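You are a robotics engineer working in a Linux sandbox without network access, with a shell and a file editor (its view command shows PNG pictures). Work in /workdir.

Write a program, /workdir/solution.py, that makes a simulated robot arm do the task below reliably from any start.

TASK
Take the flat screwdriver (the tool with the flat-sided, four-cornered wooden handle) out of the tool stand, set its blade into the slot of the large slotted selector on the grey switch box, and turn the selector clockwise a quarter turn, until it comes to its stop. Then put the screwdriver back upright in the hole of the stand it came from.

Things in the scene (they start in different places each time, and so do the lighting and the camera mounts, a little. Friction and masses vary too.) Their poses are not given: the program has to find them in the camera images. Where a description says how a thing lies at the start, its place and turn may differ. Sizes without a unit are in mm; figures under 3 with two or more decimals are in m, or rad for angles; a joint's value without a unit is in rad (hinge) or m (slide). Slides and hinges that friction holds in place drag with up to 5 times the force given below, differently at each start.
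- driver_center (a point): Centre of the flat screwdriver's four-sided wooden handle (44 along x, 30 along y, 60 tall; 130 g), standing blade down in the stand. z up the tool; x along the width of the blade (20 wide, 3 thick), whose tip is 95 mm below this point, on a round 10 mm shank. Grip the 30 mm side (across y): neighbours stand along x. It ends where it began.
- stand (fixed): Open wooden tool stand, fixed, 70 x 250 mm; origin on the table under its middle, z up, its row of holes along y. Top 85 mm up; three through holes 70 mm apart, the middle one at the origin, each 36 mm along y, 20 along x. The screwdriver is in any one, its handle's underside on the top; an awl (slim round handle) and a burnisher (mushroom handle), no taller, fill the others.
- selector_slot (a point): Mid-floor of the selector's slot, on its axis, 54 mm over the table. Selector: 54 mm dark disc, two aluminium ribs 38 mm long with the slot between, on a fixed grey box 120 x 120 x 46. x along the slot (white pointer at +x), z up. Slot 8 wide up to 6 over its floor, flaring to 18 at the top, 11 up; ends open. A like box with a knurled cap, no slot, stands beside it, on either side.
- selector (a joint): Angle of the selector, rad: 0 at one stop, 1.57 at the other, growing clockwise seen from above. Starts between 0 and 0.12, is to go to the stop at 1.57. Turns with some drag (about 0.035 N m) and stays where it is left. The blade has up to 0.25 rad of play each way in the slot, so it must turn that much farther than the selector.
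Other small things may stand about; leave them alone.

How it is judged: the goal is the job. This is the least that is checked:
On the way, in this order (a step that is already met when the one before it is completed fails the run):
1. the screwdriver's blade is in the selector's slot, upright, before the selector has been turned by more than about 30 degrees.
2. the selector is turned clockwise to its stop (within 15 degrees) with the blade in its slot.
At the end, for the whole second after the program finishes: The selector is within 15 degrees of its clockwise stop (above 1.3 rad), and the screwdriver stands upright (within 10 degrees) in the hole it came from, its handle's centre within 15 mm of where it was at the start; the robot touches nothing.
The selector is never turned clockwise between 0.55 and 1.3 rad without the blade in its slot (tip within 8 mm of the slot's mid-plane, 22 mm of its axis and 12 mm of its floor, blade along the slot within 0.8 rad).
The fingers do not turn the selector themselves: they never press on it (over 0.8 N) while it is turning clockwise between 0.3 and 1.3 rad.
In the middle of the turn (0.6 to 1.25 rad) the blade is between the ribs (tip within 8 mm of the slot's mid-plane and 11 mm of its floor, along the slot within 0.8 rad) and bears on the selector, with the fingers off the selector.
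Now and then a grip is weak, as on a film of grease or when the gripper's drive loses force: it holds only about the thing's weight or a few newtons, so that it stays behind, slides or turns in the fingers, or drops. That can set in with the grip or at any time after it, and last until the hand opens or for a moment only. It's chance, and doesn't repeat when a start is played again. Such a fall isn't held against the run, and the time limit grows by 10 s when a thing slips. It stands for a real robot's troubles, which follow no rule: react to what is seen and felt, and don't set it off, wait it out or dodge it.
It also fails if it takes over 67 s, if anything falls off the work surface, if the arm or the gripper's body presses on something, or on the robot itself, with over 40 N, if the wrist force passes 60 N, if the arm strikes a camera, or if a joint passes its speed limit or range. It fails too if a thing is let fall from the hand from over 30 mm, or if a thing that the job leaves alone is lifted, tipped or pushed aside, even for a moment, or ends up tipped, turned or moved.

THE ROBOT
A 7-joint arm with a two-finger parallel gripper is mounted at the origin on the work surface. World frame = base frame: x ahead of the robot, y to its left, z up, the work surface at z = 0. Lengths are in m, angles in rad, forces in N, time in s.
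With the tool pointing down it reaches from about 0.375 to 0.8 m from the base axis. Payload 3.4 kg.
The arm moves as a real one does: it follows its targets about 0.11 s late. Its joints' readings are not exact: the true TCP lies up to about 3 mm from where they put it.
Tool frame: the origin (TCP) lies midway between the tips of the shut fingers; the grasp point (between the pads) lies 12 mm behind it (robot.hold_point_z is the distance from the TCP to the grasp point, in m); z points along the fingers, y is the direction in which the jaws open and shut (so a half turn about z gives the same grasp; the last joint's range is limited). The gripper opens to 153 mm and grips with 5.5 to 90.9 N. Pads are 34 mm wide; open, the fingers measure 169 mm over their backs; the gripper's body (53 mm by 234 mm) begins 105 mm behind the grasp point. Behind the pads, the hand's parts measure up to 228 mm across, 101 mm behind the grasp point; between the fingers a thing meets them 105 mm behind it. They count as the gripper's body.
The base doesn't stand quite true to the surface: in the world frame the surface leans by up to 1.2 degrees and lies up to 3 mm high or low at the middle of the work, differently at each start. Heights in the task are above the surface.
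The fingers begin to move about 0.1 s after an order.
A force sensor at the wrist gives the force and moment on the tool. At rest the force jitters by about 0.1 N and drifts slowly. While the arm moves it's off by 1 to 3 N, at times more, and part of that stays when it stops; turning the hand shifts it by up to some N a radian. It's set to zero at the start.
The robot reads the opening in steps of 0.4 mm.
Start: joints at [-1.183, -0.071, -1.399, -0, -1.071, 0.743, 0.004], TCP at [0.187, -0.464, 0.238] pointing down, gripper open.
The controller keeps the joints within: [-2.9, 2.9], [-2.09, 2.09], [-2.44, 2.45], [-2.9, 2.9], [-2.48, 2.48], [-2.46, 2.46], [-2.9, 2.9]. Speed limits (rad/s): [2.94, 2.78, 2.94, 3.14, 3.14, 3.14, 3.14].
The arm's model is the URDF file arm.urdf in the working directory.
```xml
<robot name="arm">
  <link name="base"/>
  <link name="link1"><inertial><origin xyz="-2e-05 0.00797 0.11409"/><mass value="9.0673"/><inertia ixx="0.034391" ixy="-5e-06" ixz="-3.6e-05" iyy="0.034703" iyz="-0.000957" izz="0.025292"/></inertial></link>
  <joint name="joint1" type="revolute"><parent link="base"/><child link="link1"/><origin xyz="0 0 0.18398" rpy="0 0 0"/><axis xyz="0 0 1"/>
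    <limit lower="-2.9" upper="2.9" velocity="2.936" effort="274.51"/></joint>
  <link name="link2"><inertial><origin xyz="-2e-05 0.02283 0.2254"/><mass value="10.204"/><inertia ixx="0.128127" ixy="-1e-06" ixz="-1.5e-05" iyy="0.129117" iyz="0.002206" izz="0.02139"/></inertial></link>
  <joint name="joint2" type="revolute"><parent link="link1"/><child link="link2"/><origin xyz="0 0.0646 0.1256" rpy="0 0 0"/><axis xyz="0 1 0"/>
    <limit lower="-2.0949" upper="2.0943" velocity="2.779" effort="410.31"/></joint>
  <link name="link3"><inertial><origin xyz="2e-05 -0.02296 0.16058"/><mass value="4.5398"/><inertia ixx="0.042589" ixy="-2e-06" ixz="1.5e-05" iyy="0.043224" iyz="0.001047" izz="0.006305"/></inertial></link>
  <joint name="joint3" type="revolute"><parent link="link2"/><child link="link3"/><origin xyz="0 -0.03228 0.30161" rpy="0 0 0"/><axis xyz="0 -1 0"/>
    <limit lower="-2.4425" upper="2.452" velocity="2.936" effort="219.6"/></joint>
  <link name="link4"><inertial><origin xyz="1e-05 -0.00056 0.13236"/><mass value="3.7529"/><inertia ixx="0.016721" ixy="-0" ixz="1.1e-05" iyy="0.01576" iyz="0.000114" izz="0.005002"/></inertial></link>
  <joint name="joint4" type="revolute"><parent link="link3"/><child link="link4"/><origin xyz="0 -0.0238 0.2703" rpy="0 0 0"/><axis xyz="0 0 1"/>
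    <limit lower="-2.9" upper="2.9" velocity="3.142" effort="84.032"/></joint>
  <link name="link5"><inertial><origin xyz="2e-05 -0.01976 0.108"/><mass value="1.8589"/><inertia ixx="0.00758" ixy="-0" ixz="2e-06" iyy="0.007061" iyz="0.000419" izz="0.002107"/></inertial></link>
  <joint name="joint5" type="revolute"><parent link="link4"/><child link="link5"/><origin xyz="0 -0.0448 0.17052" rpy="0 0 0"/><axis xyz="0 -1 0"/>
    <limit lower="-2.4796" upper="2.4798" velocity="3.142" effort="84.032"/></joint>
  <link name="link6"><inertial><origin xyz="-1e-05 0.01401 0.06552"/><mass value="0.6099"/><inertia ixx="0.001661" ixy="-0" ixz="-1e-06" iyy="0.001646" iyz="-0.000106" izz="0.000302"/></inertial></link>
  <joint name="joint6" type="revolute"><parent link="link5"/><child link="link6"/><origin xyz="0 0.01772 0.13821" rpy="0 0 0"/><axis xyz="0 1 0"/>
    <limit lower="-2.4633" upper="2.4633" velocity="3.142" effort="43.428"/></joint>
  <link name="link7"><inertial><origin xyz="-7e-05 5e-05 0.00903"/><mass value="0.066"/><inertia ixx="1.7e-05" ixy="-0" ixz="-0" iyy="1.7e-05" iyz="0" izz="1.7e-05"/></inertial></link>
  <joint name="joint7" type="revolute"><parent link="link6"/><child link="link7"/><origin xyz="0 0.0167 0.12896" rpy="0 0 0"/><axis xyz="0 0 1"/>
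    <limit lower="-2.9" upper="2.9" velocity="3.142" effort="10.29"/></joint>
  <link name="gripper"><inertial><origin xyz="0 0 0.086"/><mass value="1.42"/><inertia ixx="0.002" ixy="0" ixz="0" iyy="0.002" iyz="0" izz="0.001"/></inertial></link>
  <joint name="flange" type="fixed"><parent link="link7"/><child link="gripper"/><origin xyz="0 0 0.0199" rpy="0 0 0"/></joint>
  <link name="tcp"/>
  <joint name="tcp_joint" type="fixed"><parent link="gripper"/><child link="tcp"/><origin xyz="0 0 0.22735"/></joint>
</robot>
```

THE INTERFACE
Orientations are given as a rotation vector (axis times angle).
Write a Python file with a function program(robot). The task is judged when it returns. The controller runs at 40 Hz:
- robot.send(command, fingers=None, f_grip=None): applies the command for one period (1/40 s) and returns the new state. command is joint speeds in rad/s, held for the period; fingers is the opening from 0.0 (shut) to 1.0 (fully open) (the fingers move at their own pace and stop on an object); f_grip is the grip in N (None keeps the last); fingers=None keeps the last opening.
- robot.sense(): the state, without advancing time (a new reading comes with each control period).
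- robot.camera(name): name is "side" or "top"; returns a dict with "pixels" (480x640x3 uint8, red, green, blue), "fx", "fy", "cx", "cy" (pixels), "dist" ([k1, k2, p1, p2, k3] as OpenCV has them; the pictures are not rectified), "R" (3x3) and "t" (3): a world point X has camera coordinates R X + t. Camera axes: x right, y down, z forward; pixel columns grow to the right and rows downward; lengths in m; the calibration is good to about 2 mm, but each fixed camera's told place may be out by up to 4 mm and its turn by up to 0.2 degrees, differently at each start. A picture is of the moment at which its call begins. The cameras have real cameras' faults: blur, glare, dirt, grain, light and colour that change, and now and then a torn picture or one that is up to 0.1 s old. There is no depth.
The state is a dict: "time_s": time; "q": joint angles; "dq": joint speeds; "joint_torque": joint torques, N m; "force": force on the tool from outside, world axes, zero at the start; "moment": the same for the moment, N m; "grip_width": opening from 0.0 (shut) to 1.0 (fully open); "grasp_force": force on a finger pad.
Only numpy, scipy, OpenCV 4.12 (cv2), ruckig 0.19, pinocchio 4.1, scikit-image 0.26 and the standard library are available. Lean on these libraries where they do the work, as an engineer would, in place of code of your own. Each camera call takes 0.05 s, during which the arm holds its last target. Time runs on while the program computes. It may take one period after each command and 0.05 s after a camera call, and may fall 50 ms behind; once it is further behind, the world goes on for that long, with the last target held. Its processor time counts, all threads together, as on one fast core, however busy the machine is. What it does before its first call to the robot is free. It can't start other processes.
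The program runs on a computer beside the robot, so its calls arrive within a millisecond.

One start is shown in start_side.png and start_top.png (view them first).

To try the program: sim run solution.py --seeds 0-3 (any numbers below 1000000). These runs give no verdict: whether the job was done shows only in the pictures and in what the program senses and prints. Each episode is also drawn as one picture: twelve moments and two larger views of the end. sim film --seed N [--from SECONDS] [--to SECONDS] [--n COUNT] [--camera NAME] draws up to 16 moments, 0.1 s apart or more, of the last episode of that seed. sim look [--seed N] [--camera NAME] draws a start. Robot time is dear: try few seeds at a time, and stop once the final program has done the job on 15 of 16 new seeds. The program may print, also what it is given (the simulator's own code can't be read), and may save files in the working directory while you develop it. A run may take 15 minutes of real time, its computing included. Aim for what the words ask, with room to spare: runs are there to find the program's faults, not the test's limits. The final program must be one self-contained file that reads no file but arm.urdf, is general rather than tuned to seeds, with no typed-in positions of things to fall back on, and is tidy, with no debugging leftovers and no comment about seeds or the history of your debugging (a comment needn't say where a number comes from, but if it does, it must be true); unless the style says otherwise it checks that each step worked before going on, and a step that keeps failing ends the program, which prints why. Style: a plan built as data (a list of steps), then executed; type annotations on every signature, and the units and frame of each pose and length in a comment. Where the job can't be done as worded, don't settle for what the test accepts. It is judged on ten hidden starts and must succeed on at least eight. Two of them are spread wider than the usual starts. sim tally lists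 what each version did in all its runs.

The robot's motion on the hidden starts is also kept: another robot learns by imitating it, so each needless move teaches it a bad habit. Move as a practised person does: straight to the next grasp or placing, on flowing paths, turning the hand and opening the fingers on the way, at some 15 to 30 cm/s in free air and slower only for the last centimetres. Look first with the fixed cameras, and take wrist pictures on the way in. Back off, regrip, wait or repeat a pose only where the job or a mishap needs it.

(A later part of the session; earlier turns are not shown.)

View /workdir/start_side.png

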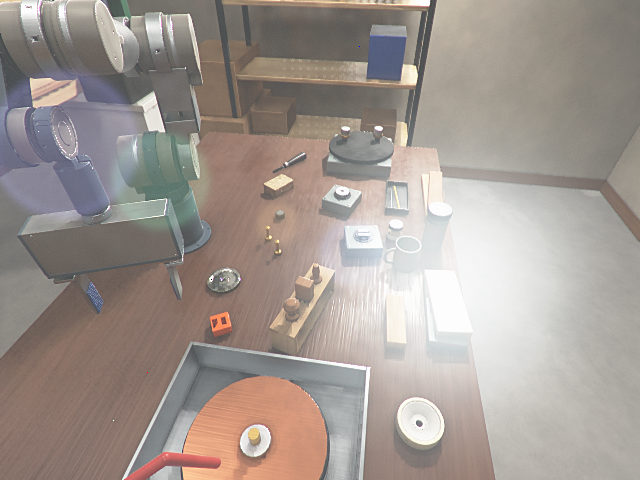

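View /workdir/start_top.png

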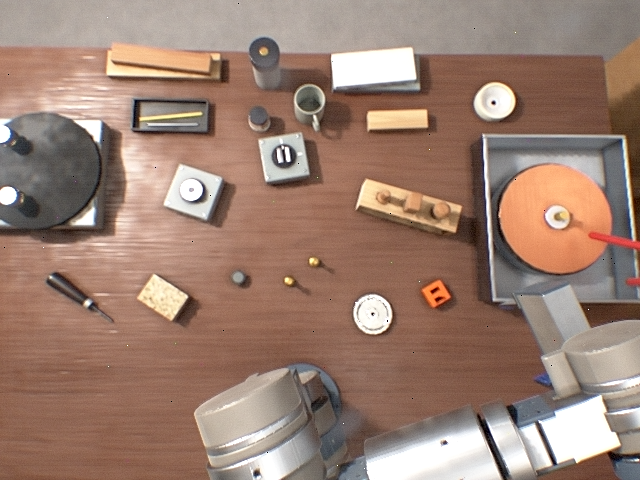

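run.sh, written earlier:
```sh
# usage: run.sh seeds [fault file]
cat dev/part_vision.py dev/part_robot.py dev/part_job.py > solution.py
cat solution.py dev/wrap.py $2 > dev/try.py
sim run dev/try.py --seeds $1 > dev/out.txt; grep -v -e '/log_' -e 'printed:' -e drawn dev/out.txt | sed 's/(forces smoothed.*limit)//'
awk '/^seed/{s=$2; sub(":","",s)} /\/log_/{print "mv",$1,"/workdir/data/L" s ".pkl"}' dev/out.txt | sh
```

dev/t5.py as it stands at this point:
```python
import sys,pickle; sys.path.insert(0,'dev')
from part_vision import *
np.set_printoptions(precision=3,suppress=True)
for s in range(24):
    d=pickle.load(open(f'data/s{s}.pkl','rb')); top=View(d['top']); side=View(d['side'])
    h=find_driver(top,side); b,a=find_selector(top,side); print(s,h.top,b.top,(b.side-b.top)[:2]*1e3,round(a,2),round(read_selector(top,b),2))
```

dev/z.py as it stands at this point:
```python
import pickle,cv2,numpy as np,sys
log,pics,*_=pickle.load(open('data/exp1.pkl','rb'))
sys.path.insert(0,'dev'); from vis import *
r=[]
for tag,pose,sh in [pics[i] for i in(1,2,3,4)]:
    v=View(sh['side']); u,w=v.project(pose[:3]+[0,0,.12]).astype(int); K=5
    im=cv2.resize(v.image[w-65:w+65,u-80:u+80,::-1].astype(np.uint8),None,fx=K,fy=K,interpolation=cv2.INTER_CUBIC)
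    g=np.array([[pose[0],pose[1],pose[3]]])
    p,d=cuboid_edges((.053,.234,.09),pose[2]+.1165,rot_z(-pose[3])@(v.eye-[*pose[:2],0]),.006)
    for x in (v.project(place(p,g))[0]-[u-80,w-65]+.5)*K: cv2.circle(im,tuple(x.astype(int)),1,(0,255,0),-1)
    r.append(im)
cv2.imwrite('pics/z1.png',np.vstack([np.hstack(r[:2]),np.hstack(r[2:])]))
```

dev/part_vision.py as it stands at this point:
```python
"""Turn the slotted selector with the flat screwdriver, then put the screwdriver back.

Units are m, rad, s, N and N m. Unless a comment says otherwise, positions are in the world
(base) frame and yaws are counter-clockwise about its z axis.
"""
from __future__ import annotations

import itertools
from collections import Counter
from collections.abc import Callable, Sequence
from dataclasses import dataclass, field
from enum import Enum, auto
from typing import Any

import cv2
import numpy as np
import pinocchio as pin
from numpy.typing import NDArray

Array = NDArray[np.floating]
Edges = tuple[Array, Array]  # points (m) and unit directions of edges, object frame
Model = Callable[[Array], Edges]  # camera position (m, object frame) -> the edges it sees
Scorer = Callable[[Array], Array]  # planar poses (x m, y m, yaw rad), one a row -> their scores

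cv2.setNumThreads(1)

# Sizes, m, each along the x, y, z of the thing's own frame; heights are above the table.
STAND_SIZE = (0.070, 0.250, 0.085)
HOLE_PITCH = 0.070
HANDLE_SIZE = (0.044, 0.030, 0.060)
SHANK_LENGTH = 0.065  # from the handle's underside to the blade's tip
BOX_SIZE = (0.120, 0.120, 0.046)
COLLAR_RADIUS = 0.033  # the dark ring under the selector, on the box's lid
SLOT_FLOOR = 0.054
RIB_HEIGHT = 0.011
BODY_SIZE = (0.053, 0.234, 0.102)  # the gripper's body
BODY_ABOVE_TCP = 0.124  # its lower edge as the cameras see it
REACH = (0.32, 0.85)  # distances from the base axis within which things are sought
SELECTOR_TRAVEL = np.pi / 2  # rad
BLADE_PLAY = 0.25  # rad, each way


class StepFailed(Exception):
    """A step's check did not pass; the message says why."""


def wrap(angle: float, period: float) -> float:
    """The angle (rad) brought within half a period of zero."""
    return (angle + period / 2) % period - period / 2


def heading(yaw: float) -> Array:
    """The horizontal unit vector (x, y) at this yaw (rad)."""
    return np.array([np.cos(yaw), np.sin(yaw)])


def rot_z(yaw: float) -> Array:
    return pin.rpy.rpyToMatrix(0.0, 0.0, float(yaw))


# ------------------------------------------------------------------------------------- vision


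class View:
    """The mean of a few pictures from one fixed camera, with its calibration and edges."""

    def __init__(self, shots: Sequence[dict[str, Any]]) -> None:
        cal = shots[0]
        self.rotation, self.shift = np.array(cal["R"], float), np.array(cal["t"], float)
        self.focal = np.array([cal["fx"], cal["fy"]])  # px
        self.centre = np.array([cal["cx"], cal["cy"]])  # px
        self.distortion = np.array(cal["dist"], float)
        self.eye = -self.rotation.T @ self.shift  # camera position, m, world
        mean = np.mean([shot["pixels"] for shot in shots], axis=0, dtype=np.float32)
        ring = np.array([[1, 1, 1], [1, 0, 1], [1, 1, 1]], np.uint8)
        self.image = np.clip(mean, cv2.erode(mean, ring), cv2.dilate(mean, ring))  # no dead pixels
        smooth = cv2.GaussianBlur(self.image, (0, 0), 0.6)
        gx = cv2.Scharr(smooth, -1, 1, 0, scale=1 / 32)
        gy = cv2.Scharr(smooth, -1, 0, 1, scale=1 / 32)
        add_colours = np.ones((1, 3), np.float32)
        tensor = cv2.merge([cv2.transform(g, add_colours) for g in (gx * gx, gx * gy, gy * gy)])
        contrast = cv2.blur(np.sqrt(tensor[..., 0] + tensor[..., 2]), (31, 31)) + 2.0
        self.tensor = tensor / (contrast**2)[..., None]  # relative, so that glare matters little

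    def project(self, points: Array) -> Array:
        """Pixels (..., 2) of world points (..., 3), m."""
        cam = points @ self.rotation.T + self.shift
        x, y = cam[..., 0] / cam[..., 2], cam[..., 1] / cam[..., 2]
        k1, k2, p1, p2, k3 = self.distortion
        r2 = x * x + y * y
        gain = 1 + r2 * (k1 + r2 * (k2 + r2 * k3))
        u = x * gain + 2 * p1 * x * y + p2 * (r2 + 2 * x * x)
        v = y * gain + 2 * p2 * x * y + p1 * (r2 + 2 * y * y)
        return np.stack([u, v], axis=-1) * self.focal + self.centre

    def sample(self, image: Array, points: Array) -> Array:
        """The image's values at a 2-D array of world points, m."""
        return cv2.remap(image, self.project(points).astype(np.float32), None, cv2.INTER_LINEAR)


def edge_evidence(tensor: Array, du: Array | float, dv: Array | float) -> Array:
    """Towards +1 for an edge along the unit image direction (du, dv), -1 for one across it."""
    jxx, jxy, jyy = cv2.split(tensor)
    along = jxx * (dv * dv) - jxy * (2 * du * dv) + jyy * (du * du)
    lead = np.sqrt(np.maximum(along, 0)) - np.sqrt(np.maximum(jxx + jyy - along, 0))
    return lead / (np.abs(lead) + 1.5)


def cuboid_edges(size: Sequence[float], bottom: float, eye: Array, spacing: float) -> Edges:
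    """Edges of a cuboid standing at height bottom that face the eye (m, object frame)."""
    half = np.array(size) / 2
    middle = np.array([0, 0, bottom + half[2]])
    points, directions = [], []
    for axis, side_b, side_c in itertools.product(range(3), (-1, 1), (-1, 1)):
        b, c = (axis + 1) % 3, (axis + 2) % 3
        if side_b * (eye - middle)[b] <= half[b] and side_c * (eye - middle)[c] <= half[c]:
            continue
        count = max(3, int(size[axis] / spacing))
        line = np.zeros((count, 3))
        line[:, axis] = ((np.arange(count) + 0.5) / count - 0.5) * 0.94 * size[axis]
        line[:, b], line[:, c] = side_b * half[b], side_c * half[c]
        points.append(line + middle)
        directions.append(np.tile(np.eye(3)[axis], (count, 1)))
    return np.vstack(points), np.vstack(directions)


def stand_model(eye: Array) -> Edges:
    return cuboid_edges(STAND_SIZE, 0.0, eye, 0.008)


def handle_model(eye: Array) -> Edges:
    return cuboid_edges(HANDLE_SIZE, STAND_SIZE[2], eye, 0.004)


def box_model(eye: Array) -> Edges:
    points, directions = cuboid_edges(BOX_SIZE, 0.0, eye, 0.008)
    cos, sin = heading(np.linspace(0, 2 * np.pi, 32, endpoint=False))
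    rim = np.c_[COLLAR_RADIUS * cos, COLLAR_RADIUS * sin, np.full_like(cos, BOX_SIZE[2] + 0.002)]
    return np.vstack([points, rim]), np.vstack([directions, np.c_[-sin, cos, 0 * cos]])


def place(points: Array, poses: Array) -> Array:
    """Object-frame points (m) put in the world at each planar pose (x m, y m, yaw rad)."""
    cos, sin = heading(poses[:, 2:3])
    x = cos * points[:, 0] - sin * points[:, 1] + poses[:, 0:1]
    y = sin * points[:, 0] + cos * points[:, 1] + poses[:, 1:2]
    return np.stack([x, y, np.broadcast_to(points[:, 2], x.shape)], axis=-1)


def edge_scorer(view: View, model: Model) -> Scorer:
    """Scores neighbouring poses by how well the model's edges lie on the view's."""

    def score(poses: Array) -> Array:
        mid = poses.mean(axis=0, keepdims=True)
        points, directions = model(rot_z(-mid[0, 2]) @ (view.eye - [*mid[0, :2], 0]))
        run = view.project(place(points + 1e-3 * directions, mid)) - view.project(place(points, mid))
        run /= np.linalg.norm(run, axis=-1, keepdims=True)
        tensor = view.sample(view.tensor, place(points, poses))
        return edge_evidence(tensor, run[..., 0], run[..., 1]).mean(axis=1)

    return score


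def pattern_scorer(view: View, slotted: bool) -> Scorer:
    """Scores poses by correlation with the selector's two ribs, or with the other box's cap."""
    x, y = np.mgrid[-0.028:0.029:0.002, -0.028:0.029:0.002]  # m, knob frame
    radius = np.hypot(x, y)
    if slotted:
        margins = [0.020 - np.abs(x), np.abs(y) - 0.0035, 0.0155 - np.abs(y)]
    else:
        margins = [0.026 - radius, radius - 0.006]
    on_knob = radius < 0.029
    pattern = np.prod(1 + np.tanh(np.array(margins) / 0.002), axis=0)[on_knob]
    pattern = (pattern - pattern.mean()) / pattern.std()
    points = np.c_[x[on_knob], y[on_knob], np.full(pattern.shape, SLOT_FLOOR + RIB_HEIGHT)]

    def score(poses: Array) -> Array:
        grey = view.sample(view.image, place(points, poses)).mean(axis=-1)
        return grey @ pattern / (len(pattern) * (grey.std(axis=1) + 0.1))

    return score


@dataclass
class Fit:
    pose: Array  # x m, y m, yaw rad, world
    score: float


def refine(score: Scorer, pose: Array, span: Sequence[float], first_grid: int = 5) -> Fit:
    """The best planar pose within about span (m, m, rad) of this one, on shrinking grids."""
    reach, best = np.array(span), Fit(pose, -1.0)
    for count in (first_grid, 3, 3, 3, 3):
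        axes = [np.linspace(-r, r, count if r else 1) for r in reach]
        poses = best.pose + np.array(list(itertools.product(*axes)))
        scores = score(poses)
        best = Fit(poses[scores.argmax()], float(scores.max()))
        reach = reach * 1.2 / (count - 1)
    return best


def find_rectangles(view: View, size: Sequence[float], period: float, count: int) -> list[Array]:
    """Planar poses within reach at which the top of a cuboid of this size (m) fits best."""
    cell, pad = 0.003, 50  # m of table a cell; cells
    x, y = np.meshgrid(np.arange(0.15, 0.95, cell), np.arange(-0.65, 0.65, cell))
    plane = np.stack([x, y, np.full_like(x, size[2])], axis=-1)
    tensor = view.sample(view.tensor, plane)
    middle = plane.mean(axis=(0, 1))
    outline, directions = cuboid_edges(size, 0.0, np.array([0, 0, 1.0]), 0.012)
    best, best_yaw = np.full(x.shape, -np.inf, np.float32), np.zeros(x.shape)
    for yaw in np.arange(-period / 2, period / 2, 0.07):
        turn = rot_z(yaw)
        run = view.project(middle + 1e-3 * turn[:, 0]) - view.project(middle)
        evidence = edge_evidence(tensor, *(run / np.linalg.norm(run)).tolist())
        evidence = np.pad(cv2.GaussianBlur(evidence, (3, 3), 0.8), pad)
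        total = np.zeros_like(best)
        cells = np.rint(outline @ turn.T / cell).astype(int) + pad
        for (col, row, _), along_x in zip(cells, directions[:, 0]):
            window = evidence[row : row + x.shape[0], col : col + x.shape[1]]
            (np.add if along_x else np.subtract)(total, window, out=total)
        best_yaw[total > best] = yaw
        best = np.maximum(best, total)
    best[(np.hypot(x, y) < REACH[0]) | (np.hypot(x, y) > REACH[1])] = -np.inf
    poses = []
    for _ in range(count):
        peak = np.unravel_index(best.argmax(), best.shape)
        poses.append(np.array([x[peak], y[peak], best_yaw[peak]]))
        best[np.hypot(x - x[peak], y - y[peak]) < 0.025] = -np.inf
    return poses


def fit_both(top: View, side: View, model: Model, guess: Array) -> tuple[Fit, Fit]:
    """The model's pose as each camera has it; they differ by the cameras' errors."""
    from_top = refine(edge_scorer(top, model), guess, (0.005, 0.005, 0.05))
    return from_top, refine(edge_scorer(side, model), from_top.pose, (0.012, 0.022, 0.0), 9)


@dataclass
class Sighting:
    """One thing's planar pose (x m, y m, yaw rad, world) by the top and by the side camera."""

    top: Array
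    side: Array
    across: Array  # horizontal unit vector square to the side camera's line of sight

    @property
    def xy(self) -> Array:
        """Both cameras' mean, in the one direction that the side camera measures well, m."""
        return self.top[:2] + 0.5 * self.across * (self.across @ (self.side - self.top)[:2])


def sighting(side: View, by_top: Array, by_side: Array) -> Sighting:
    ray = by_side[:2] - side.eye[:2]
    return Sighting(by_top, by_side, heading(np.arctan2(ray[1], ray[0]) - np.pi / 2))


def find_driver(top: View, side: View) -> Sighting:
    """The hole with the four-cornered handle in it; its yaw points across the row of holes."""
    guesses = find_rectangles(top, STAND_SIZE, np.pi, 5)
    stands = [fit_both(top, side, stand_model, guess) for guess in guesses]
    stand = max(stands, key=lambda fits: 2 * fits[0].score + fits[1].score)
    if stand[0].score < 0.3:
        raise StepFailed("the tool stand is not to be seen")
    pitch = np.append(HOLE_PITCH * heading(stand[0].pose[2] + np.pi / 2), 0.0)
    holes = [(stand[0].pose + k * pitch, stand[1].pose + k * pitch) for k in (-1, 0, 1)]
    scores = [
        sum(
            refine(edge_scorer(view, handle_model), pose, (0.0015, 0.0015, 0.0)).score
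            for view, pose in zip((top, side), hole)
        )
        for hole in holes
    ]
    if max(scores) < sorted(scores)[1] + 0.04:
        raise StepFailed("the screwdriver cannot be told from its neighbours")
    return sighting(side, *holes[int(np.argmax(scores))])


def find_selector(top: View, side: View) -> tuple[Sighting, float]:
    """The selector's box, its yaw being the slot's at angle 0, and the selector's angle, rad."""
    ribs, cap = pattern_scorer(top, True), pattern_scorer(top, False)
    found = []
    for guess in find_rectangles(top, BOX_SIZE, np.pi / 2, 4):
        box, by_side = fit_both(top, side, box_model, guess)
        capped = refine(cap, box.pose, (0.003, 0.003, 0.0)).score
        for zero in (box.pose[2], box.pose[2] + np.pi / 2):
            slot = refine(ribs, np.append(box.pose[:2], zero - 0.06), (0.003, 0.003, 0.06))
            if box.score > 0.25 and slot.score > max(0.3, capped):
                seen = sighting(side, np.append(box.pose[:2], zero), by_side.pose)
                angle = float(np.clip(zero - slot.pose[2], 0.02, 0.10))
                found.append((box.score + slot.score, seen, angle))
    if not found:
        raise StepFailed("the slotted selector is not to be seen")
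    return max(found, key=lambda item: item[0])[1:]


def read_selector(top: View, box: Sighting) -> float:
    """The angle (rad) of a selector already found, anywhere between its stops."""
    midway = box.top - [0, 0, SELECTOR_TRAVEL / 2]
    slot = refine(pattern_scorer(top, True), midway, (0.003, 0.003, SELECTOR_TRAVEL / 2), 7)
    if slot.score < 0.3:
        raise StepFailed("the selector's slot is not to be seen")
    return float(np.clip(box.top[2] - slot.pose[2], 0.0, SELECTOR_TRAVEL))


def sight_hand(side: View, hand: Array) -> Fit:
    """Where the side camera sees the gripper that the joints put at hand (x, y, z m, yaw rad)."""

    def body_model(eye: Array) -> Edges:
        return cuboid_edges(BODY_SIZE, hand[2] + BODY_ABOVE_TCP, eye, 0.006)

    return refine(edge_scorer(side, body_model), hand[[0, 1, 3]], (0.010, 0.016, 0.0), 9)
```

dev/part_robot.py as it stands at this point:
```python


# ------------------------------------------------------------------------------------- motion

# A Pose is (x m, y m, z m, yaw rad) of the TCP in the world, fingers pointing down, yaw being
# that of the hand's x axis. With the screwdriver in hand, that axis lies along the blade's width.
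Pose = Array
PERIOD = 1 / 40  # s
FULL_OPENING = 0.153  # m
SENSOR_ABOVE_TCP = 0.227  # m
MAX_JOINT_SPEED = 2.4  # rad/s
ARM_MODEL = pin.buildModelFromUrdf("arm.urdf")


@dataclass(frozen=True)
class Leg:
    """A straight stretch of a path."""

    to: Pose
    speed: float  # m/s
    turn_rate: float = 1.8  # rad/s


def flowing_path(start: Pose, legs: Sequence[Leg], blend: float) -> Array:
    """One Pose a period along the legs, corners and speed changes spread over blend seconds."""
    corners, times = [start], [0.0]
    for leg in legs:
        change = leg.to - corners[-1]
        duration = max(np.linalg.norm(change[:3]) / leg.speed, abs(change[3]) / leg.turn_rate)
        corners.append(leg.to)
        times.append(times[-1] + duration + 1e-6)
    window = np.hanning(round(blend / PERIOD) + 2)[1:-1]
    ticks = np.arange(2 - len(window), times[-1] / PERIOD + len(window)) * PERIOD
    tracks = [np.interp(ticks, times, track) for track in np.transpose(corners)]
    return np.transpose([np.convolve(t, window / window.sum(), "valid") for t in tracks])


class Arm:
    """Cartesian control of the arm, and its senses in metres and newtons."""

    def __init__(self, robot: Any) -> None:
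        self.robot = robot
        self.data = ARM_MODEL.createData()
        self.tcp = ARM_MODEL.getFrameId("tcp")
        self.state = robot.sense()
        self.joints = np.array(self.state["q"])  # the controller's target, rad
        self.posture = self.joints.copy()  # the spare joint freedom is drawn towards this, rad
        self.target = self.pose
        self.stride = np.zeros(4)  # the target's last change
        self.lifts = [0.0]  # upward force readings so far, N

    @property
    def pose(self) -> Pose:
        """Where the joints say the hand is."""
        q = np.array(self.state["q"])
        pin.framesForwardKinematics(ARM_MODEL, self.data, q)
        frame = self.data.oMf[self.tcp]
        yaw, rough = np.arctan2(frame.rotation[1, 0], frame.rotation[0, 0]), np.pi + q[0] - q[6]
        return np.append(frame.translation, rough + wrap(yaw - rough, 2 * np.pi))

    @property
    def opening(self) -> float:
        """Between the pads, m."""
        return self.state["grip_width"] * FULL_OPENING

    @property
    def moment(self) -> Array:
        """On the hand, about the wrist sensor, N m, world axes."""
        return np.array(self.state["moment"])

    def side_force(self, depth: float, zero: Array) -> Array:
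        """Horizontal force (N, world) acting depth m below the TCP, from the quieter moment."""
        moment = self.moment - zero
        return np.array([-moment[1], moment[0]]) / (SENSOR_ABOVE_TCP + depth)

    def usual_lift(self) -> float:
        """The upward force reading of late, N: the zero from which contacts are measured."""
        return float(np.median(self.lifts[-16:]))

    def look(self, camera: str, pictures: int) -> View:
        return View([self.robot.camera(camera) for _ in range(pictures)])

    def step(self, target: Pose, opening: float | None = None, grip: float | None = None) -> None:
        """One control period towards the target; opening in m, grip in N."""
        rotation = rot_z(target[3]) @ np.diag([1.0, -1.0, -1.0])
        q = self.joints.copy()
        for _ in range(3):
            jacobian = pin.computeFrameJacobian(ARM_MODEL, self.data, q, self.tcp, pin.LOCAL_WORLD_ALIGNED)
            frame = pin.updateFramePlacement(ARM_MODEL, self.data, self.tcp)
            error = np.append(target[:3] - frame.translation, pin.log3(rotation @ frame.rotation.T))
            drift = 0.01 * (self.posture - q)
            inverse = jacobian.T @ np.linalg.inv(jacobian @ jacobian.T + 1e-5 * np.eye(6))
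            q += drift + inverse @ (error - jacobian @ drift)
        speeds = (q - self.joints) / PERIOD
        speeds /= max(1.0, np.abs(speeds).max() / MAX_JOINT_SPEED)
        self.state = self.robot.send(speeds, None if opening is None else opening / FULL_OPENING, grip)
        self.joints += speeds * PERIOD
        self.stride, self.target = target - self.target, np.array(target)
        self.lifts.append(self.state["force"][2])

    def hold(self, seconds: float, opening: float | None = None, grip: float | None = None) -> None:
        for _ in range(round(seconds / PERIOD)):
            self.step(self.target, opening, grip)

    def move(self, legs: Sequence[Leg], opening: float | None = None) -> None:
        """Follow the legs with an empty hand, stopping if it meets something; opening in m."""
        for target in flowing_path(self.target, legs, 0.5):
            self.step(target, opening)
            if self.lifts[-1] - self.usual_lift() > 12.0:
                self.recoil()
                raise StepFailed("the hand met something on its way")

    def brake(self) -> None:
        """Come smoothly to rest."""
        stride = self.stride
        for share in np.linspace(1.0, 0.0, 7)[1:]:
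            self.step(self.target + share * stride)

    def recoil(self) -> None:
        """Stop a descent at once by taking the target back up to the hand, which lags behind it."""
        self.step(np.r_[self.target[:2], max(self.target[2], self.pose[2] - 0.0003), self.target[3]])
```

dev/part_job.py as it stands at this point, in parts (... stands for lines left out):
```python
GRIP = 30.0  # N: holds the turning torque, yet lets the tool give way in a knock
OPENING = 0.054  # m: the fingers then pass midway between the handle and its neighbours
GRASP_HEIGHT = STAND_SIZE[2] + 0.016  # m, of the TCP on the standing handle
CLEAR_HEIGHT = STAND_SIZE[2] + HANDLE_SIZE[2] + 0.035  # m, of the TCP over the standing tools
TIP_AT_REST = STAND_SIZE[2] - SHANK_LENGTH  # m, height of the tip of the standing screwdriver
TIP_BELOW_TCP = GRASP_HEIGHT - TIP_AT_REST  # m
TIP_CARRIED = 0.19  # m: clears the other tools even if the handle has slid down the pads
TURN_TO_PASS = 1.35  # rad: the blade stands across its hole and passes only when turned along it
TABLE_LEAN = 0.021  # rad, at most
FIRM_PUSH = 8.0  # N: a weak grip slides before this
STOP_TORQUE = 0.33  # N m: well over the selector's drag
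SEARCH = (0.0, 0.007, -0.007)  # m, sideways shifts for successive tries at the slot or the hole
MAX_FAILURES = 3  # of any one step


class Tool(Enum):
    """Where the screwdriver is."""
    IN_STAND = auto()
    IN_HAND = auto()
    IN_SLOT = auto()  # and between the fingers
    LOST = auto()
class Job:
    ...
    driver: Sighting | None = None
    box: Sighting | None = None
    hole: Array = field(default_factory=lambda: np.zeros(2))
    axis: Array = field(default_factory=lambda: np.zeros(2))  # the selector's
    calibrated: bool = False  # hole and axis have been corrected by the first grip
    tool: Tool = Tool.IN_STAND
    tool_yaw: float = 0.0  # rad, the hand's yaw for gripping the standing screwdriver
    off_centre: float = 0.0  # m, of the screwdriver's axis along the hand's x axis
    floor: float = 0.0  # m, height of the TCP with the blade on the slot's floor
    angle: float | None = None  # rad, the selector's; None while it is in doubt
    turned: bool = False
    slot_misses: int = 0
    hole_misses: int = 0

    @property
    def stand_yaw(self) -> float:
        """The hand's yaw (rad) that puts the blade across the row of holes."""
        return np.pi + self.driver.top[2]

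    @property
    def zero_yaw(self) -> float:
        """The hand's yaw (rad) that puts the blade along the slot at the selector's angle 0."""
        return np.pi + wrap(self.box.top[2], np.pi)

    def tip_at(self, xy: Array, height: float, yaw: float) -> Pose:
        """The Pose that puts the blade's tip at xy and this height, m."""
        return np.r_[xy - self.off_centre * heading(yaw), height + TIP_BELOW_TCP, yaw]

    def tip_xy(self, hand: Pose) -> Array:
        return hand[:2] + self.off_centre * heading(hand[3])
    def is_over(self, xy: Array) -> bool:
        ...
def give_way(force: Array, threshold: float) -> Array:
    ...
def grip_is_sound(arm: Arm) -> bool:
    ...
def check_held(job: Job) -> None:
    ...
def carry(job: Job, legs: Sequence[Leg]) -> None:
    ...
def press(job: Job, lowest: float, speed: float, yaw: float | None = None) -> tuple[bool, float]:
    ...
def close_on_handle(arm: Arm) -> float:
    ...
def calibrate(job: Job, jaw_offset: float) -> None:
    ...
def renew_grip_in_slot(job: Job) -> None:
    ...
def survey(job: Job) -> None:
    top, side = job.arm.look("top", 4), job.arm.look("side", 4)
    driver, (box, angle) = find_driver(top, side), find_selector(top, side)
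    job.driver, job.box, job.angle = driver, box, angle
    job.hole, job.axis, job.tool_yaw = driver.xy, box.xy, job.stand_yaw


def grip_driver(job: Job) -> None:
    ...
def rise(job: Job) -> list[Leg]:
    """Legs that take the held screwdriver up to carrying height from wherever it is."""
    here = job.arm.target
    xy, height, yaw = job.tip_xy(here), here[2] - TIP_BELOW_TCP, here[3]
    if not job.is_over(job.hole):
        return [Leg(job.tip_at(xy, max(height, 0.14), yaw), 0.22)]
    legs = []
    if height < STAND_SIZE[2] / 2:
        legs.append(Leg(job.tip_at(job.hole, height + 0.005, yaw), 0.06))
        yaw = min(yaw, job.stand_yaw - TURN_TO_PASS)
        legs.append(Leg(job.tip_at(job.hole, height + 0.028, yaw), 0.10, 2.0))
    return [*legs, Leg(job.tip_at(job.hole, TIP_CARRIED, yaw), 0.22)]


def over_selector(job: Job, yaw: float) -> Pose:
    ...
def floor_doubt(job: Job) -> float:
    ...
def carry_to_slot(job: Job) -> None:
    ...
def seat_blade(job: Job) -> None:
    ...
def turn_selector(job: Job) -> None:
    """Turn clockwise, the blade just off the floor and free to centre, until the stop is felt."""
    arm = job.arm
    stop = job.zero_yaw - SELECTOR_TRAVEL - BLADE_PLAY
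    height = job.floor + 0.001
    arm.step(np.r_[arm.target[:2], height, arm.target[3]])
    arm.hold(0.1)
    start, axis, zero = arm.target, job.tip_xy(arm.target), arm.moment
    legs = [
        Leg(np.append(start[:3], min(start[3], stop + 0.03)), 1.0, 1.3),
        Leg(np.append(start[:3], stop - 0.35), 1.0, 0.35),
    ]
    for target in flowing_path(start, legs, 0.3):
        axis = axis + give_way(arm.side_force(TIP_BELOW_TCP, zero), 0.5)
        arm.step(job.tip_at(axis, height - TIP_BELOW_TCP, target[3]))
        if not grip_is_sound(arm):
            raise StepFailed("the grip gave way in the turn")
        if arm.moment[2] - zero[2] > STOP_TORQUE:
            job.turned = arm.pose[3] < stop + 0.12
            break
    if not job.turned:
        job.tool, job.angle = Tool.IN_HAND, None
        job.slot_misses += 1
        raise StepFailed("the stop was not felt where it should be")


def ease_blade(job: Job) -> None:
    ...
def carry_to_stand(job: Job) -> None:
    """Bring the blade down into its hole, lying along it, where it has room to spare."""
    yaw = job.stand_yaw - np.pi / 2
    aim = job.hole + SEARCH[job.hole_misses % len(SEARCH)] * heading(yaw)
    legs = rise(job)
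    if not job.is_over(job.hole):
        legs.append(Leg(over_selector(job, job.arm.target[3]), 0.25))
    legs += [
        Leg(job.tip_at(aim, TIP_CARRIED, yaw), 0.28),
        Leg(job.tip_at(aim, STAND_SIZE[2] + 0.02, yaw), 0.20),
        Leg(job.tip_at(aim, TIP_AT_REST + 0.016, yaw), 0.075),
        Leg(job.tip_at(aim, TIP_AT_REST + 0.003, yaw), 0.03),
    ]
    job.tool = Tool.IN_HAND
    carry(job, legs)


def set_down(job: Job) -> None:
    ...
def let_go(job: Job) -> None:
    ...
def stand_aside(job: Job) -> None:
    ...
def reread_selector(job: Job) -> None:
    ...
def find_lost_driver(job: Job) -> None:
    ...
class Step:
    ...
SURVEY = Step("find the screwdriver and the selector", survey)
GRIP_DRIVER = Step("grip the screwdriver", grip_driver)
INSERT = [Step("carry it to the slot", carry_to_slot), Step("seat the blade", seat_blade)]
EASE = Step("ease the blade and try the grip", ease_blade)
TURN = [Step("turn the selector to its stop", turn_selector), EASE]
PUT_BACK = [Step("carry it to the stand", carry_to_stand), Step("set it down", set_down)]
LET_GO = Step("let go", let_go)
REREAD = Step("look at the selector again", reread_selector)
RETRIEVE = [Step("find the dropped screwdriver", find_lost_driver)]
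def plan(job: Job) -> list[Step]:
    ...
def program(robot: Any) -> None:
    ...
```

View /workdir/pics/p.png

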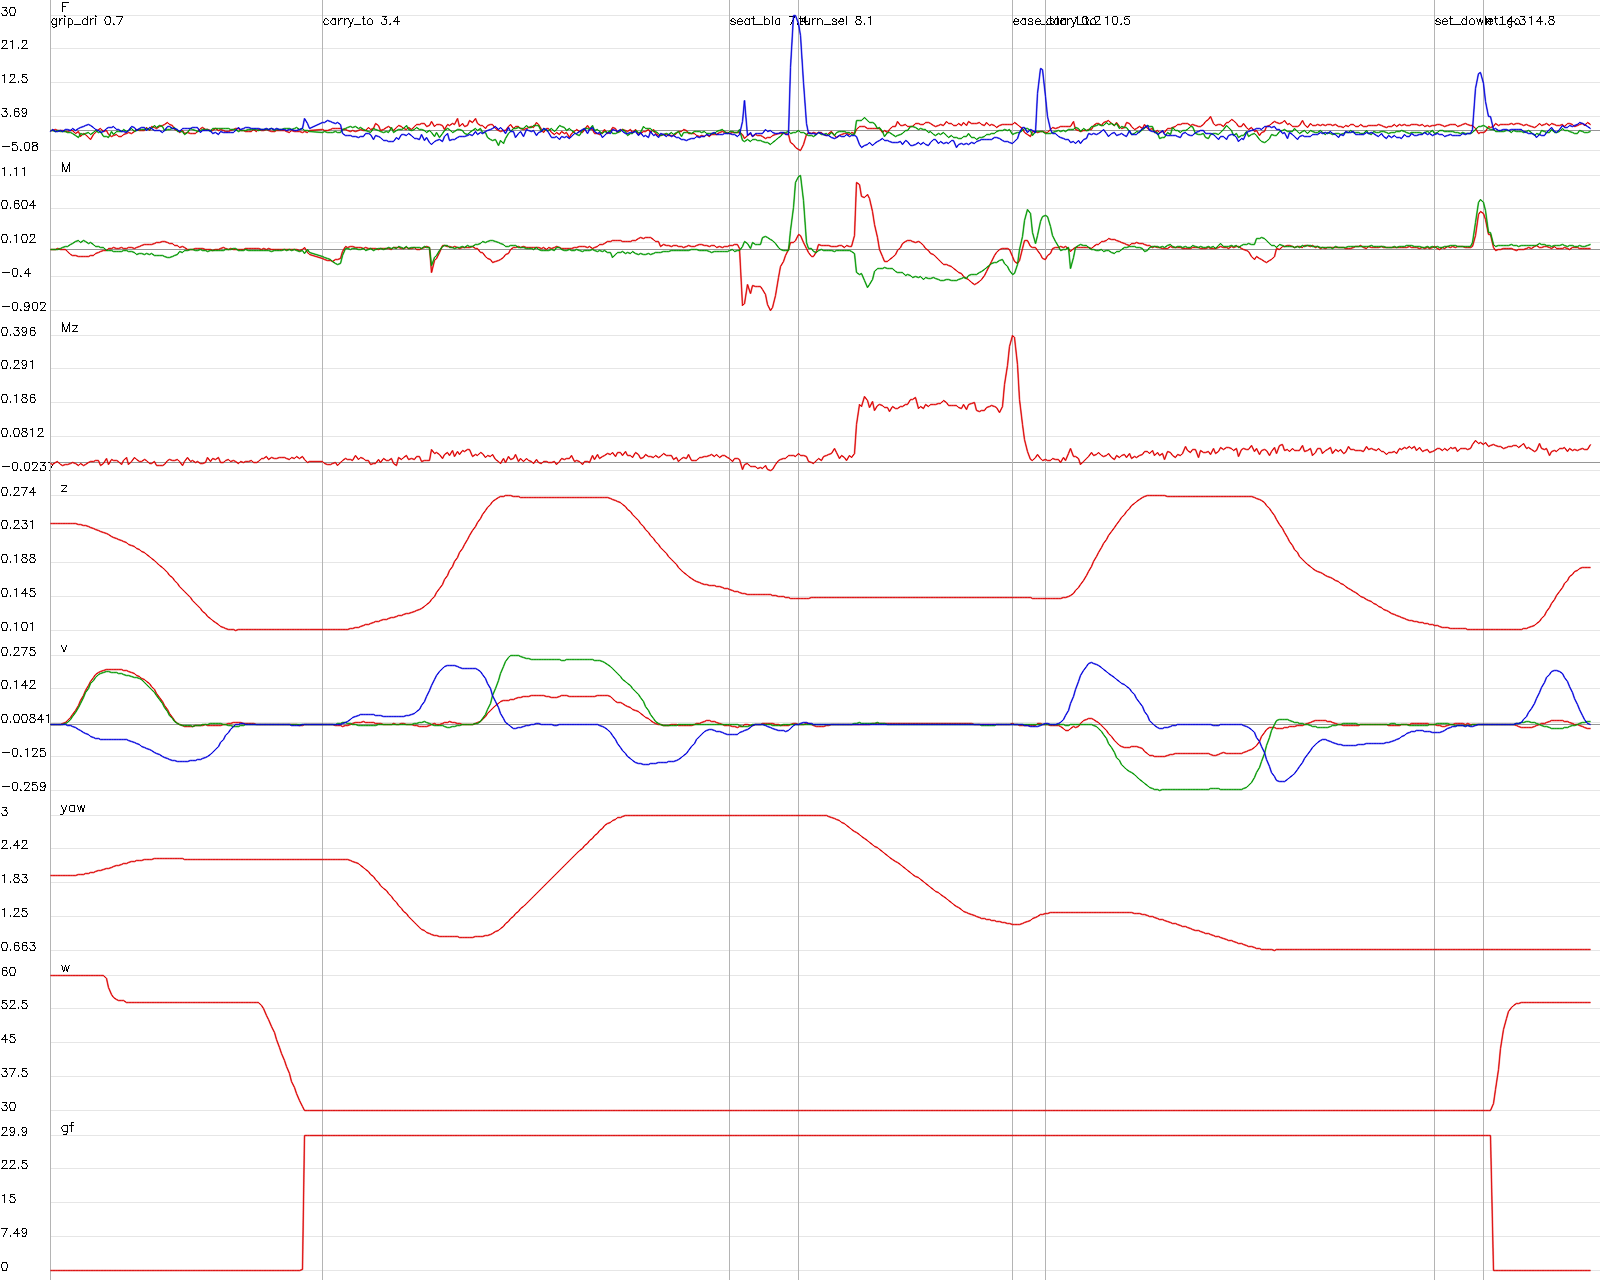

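```bash
cd /workdir; cat > dev/t6.py <<'E'
import sys,pickle; sys.path.insert(0,'dev')
from part_vision import *
np.set_printoptions(precision=1,suppress=True,linewidth=220)
def m2(eye):
    p,d=cuboid_edges(STAND_SIZE,0,eye,.004); k=(d[:,1]==0)|(np.arange(len(p))%2==0); return p[k],d[k]
def htop(eye):
    p,d=cuboid_edges(HANDLE_SIZE,.085,eye,.003); k=p[:,2]>.1449; return p[k],d[k]
ims=[]
for s in range(24):
    d=pickle.load(open(f'data/s{s}.pkl','rb')); top=View(d['top']); side=View(d['side'])
    h=find_driver(top,side); R=rot_z(-h.top[2])
    st=max((fit_both(top,side,stand_model,g)[0] for g in find_rectangles(top,STAND_SIZE,np.pi,5)),key=lambda f:f.score)
    f=st
    for i in range(3): f=refine(edge_scorer(top,m2),f.pose,(.004,.005,.02),9)
    hh=refine(edge_scorer(top,htop),h.top,(.005,.005,0),11)
    ys=np.arange(-8,9,2)*1e-3
    prof=edge_scorer(top,m2)(f.pose+np.outer(ys,np.append(heading(f.pose[2]+np.pi/2),0)))
    print(s,R@(f.pose-st.pose)*1e3,'handle',R@(hh.pose-h.top)*1e3,'%.2f'%hh.score,(prof*100).round())
    if s in(1,3,12,11,22,9):
        K=7;u,w=top.project(np.append(f.pose[:2],.06)).astype(int)
        im=cv2.resize(top.image[w-33:w+33,u-60:u+60,::-1].astype(np.uint8),None,fx=K,fy=K,interpolation=cv2.INTER_CUBIC)
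        p,_=stand_model(rot_z(-f.pose[2])@(top.eye-[*f.pose[:2],0]))
        for x in (top.project(place(p,f.pose[None]))[0]-[u-60,w-33]+.5)*K: cv2.circle(im,tuple(x.astype(int)),2,(0,200,0),-1)
        ims.append(im)
cv2.imwrite('pics/z1.png',np.vstack([np.hstack(ims[i:i+2]) for i in(0,2,4)]))
E
python dev/t6.py
```

View /workdir/pics/z1.png

```text
0 [0.  0.  0.6] handle [-2. -2.  0.] 0.25 [42. 45. 53. 61. 65. 62. 55. 48. 43.]
1 [-0.2  0.  -2.9] handle [ 1.7 -1.4  0. ] 0.45 [22. 32. 43. 50. 53. 48. 39. 28. 26.]
2 [ 0.2 -0.3  3. ] handle [-1.1  5.4  0. ] 0.29 [30. 36. 46. 54. 58. 56. 51. 47. 42.]
3 [ 0.2 -0.1 -1.3] handle [ 0.9 -4.9  0. ] 0.34 [44. 52. 55. 56. 60. 56. 45. 38. 30.]
4 [ 0.   0.  -0.6] handle [-0.8  3.   0. ] 0.33 [37. 44. 51. 56. 61. 57. 49. 42. 37.]
5 [0.  0.  3.2] handle [-0.5  2.3  0. ] 0.28 [33. 38. 47. 56. 60. 58. 53. 48. 44.]
6 [-0.1 -0.2 -1.1] handle [ 0.3 -0.6  0. ] 0.30 [31. 39. 48. 57. 60. 57. 48. 38. 32.]
7 [ 0.5 -0.1 -5.4] handle [-0.3  0.7  0. ] 0.38 [34. 40. 48. 54. 59. 55. 46. 39. 38.]
8 [-0.1 -0.2  1.2] handle [-0.7 -1.5  0. ] 0.36 [29. 35. 51. 63. 66. 63. 55. 43. 34.]
9 [-0.   0.1 -4.4] handle [ 0.5 -3.1  0. ] 0.23 [33. 41. 46. 53. 58. 54. 46. 35. 27.]
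10 [0. 0. 0.] handle [-1.1 -1.8  0. ] 0.31 [34. 42. 50. 59. 62. 57. 44. 31. 26.]
11 [ 0.  -0.3 -1.8] handle [-2.4 -4.   0. ] 0.31 [37. 43. 46. 49. 52. 50. 44. 33. 27.]
12 [  0.1   3.6 -18. ] handle [-2.4  0.9  0. ] 0.34 [38. 45. 48. 48. 52. 48. 39. 31. 26.]
13 [-0.3 -0.2  1.8] handle [-0.6 -1.4  0. ] 0.30 [32. 36. 45. 51. 53. 48. 43. 38. 35.]
14 [ 0.1 -0.4 -2.4] handle [3.  1.4 0. ] 0.28 [40. 47. 53. 57. 59. 56. 49. 40. 37.]
15 [-0.   0.3  2.4] handle [2.5 0.4 0. ] 0.31 [33. 40. 51. 59. 61. 58. 48. 38. 36.]
16 [0.  0.  3.2] handle [0.5 2.  0. ] 0.33 [29. 35. 43. 52. 57. 53. 46. 44. 40.]
17 [-0.2  0.3 -1.4] handle [-1.2 -1.3  0. ] 0.24 [25. 36. 52. 62. 64. 61. 52. 37. 32.]
18 [0.  0.5 0.6] handle [4.2 1.6 0. ] 0.24 [41. 45. 51. 55. 57. 54. 48. 43. 40.]
19 [ 0.6 -0.3 -0.6] handle [-2.7 -1.4  0. ] 0.39 [39. 45. 48. 56. 60. 52. 44. 37. 34.]
20 [-0.1  0.4  1.2] handle [3.6 5.  0. ] 0.33 [28. 35. 47. 56. 60. 56. 50. 44. 41.]
21 [-0.2  0.1  0.3] handle [4.7 1.8 0. ] 0.29 [44. 49. 56. 60. 62. 60. 54. 47. 40.]
22 [ 0.3 -0.4 -6.3] handle [-3.6  2.4  0. ] 0.33 [34. 42. 48. 52. 54. 52. 46. 40. 37.]
23 [-0.2 -0.2 -3.6] handle [-2.3  3.4  0. ] 0.32 [33. 39. 47. 55. 60. 57. 50. 40. 32.]
```

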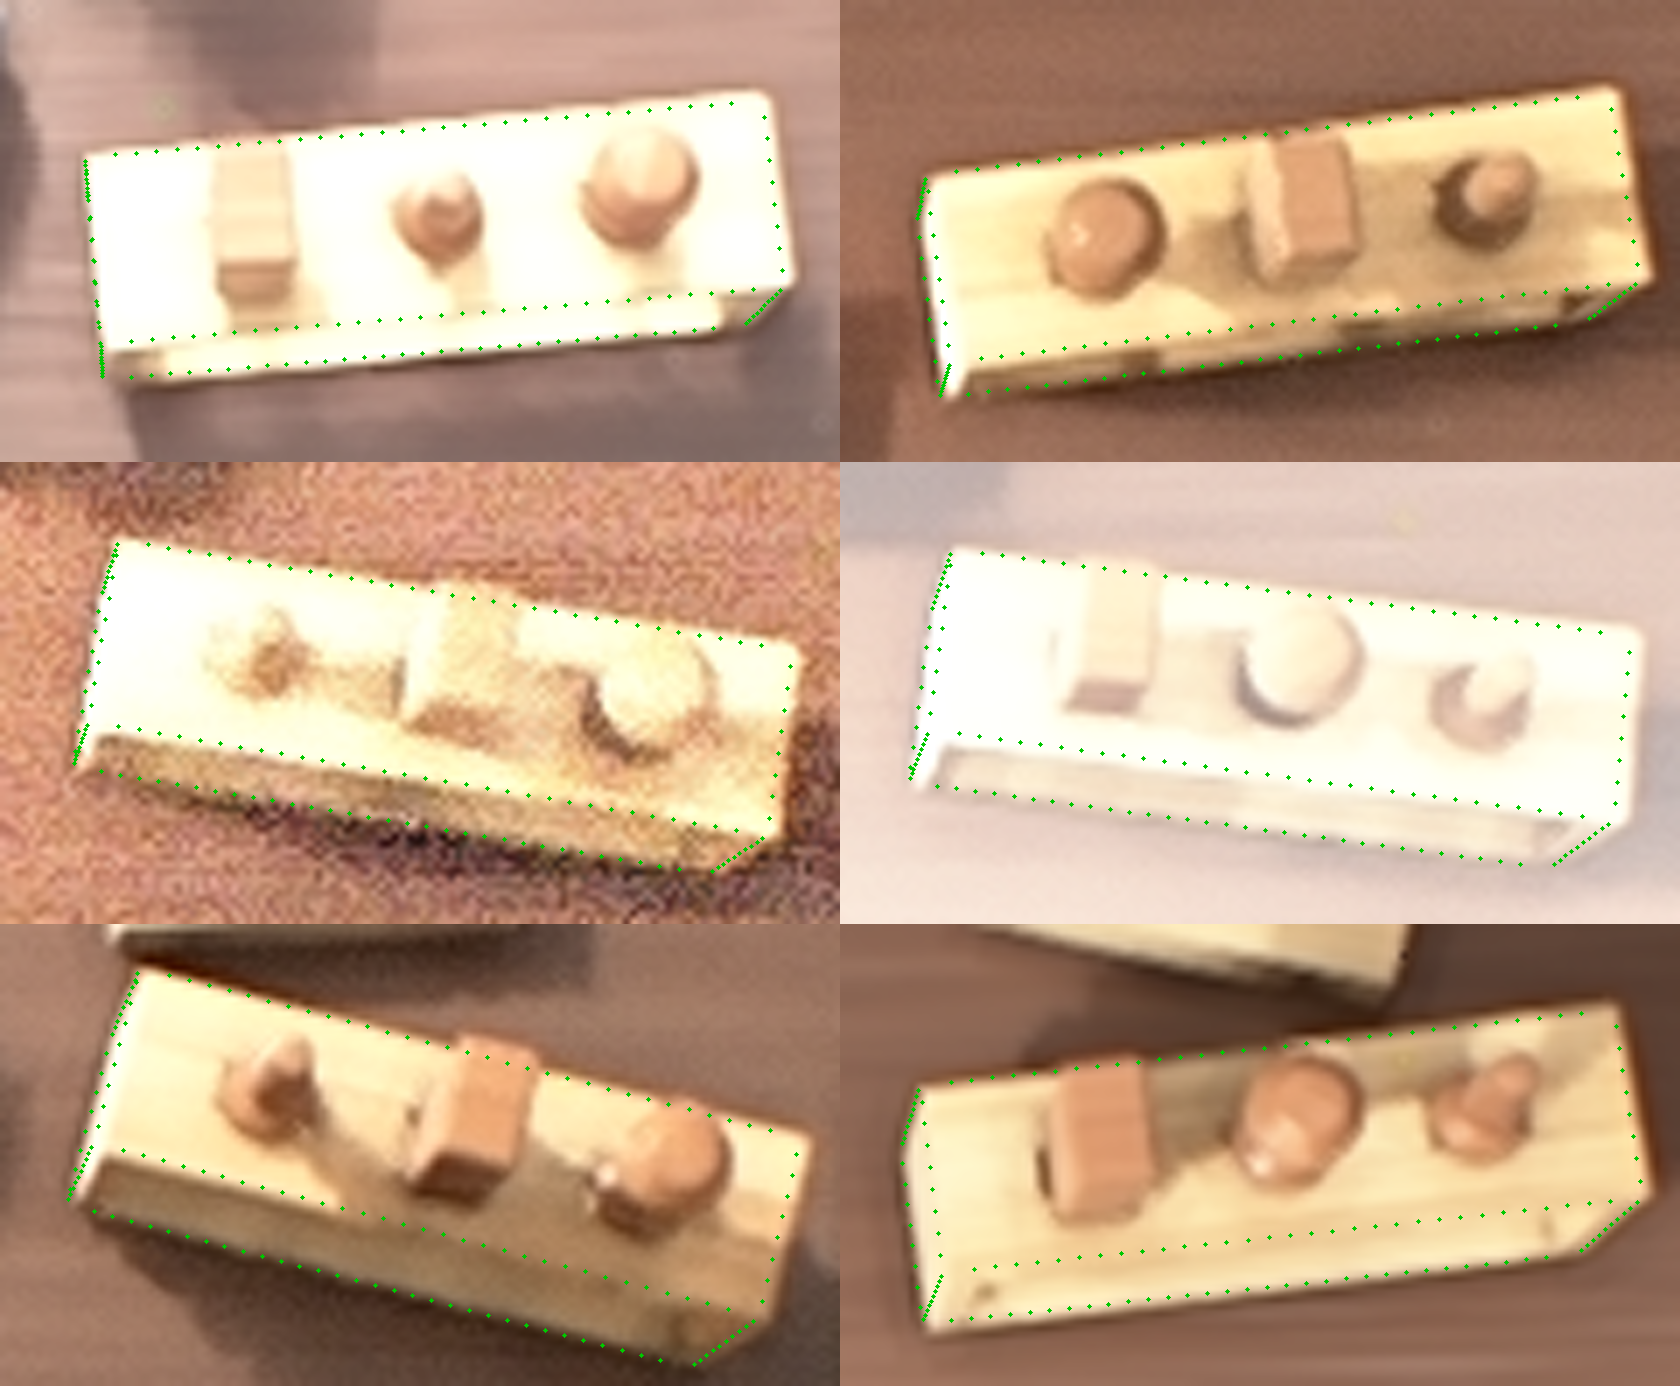

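```bash
cd /workdir; cat > dev/t7.py <<'E'
import sys,pickle; sys.path.insert(0,'dev')
from part_vision import *
import part_vision as pv
np.set_printoptions(precision=1,suppress=True,linewidth=220)
D=[]
for s in range(24):
    d=pickle.load(open(f'data/s{s}.pkl','rb')); top=View(d['top']); side=View(d['side'])
    st=max((fit_both(top,side,stand_model,g)[0] for g in find_rectangles(top,STAND_SIZE,np.pi,5)),key=lambda f:f.score)
    D.append((top,side,st.pose,find_selector(top,side)[0].top))
for g in(0,.0015,.003,.0045,.006):
    ms=lambda eye:cuboid_edges(np.add(STAND_SIZE,[g,g,0]),0,eye,.008)
    pv.BOX_SIZE=(.12+g,.12+g,.046)
    S=[];P=[]
    for top,side,p,b in D:
        f=[fit_both(top,side,ms,p+e) for e in([0,.004,.02],[.002,-.004,-.02])]; fb=fit_both(top,side,box_model,b)
        S.append([f[0][0].score,f[0][1].score,fb[0].score,fb[1].score]); P.append(np.r_[np.abs(f[0][0].pose-f[1][0].pose)[:2],(f[0][0].pose-p)[:2]])
    print(g,np.mean(S,0)*100,np.max(P,0)[:2]*1e3,np.mean(P,0)*1e3)
E
python dev/t7.py
```

```text
0 [58.8 47.6 57.2 43.1] [0.4 5. ] [ 0.1  0.4  0.  -0. ]
0.0015 [59.8 47.3 56.  42.2] [0.5 5. ] [ 0.2  0.4  0.3 -0.3]
0.003 [59.7 45.7 53.8 40.9] [0.2 0.4] [ 0.1  0.1  0.6 -0.6]
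0.0045 [58.3 42.9 50.3 39.3] [0.3 0.6] [ 0.1  0.1  0.7 -0.8]
0.006 [55.6 39.5 46.3 37.3] [1.3 2.4] [ 0.2  0.3  1.  -1. ]
```

```bash
cd /workdir; python - <<'E'
s=open('dev/part_vision.py').read()
s=s.replace("    return cuboid_edges(STAND_SIZE, 0.0, eye, 0.008)","    bloom = 0.003  # m: the pale wood looks this much larger against the dark table\n    return cuboid_edges(np.add(STAND_SIZE, [bloom, bloom, 0.0]), 0.0, eye, 0.008)")
open('dev/part_vision.py','w').write(s)
r=open('dev/part_robot.py').read()
r=r.replace('''ARM_MODEL =''','''WRIST_RANGE = 2.8  # rad, each way: the last joint's range less a margin
ARM_MODEL =''').replace('''class Arm:''','''def reachable_yaw(xy: Array, line: float, near: float, sweep: float = 0.0) -> float:
    """Of the hand yaws that lie along the line (rad) at xy (m) and leave the wrist room to turn
    clockwise by sweep (rad), the one closest to near (rad)."""
    centre = np.pi + np.arctan2(xy[1], xy[0])  # the yaw with the last joint at zero
    yaws = centre + wrap(line - centre, np.pi) + np.pi * np.arange(-1, 2)
    yaws = yaws[(yaws <= centre + WRIST_RANGE) & (yaws - sweep >= centre - WRIST_RANGE)]
    return float(yaws[np.abs(yaws - near).argmin()])


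class Arm:''')
open('dev/part_robot.py','w').write(r)
j=open('dev/part_job.py').read()
j=j.replace("TURN_TO_PASS = 1.35  # rad: the blade stands across its hole and passes only when turned along it\n","")
j=j.replace("STOP_TORQUE =","OVERTRAVEL = 0.3  # rad, by which the hand may turn past where the stop is expected\nSTOP_TORQUE =")
a=j.index("    @property\n    def stand_yaw"); b=j.index("    def tip_at")
j=j[:a]+'''    def yaw_along_hole(self, near: float) -> float:
        """The hand yaw (rad) close to near at which the blade lies along its hole."""
        return reachable_yaw(self.hole, self.driver.top[2] + np.pi / 2, near)

'''+j[b:]
j=j.replace("    off_centre: float","    zero_yaw: float = 0.0  # rad, the hand's yaw with the blade along the slot at angle 0\n    off_centre: float")
j=j.replace("    job.hole, job.axis, job.tool_yaw = driver.xy, box.xy, job.stand_yaw\n","""    job.hole, job.axis = driver.xy, box.xy
    job.tool_yaw = reachable_yaw(job.hole, driver.top[2], job.arm.target[3])
    sweep = SELECTOR_TRAVEL + BLADE_PLAY + OVERTRAVEL
    job.zero_yaw = reachable_yaw(job.axis, box.top[2], job.tool_yaw, sweep)
""")
j=j.replace('''    """Legs that take the held screwdriver up to carrying height from wherever it is."""''','''    """Legs that take the held screwdriver up to carrying height from wherever it is.

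    Standing in the stand, the blade lies across its hole and is as wide as that, so it is given
    a quarter turn, towards the slot's yaw, before it comes up to the hole.
    """''')
j=j.replace("yaw = min(yaw, job.stand_yaw - TURN_TO_PASS)","yaw = job.yaw_along_hole(yaw + 0.1 * np.sign(job.zero_yaw - yaw))").replace("0.10, 2.0))","0.10, 2.1))")
j=j.replace("stop - 0.35)","stop - OVERTRAVEL)").replace("yaw = job.stand_yaw - np.pi / 2","yaw = job.yaw_along_hole(job.arm.target[3])")
open('dev/part_job.py','w').write(j)
E
python dev/t5.py | wc -l; sh dev/run.sh 24-31
```

```text
24
seed 24: ran (19.22 s, 0.3 s of it while the program computed)
  peaks : {'wrist_N': 15.56, 'joint_speed': 0.66}
    done: the selector is at its stop and the screwdriver is back in its hole
    corr [ 2.406 -4.38 ] offc -0.7 floor 64.6 gf [30]
seed 25: ran (18.77 s, 0.32 s of it while the program computed)
  peaks : {'wrist_N': 22.18, 'joint_speed': 0.66}
    done: the selector is at its stop and the screwdriver is back in its hole
    corr [2.184 0.936] offc -1.9 floor 50.4 gf [30]
seed 26: ran (17.72 s, 0.32 s of it while the program computed)
  peaks : {'wrist_N': 18.95, 'joint_speed': 0.72}
    done: the selector is at its stop and the screwdriver is back in its hole
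    corr [4.453 0.221] offc -3.5 floor 52.5 gf [30]
seed 27: ran (20.01 s, 0.28 s of it while the program computed)
  peaks : {'wrist_N': 14.48, 'joint_speed': 0.66}
    done: the selector is at its stop and the screwdriver is back in its hole
    corr [-2.617  4.492] offc 2.0 floor 62.6 gf [30]
seed 28: ran (19.27 s, 0.29 s of it while the program computed)
  peaks : {'wrist_N': 21.69, 'joint_speed': 0.66}
    done: the selector is at its stop and the screwdriver is back in its hole
    corr [ 1.016 -0.898] offc -0.1 floor 54.1 gf [30]
seed 29: ran (18.33 s, 0.31 s of it while the program computed)
  peaks : {'wrist_N': 18.14, 'joint_speed': 0.66}
    done: the selector is at its stop and the screwdriver is back in its hole
    corr [-1.472  4.13 ] offc 2.1 floor 47.9 gf [30]
seed 30: ran (17.35 s, 0.3 s of it while the program computed)
  peaks : {'wrist_N': 21.09, 'joint_speed': 0.66}
    done: the selector is at its stop and the screwdriver is back in its hole
    corr [1.818 1.73 ] offc -1.8 floor 50.8 gf [30]
seed 31: ran (20.1 s, 0.28 s of it while the program computed)
  peaks : {'wrist_N': 19.12, 'joint_speed': 0.66}
    done: the selector is at its stop and the screwdriver is back in its hole
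    corr [-0.279  0.693] offc 0.3 floor 59.7 gf [30]
8 run
```

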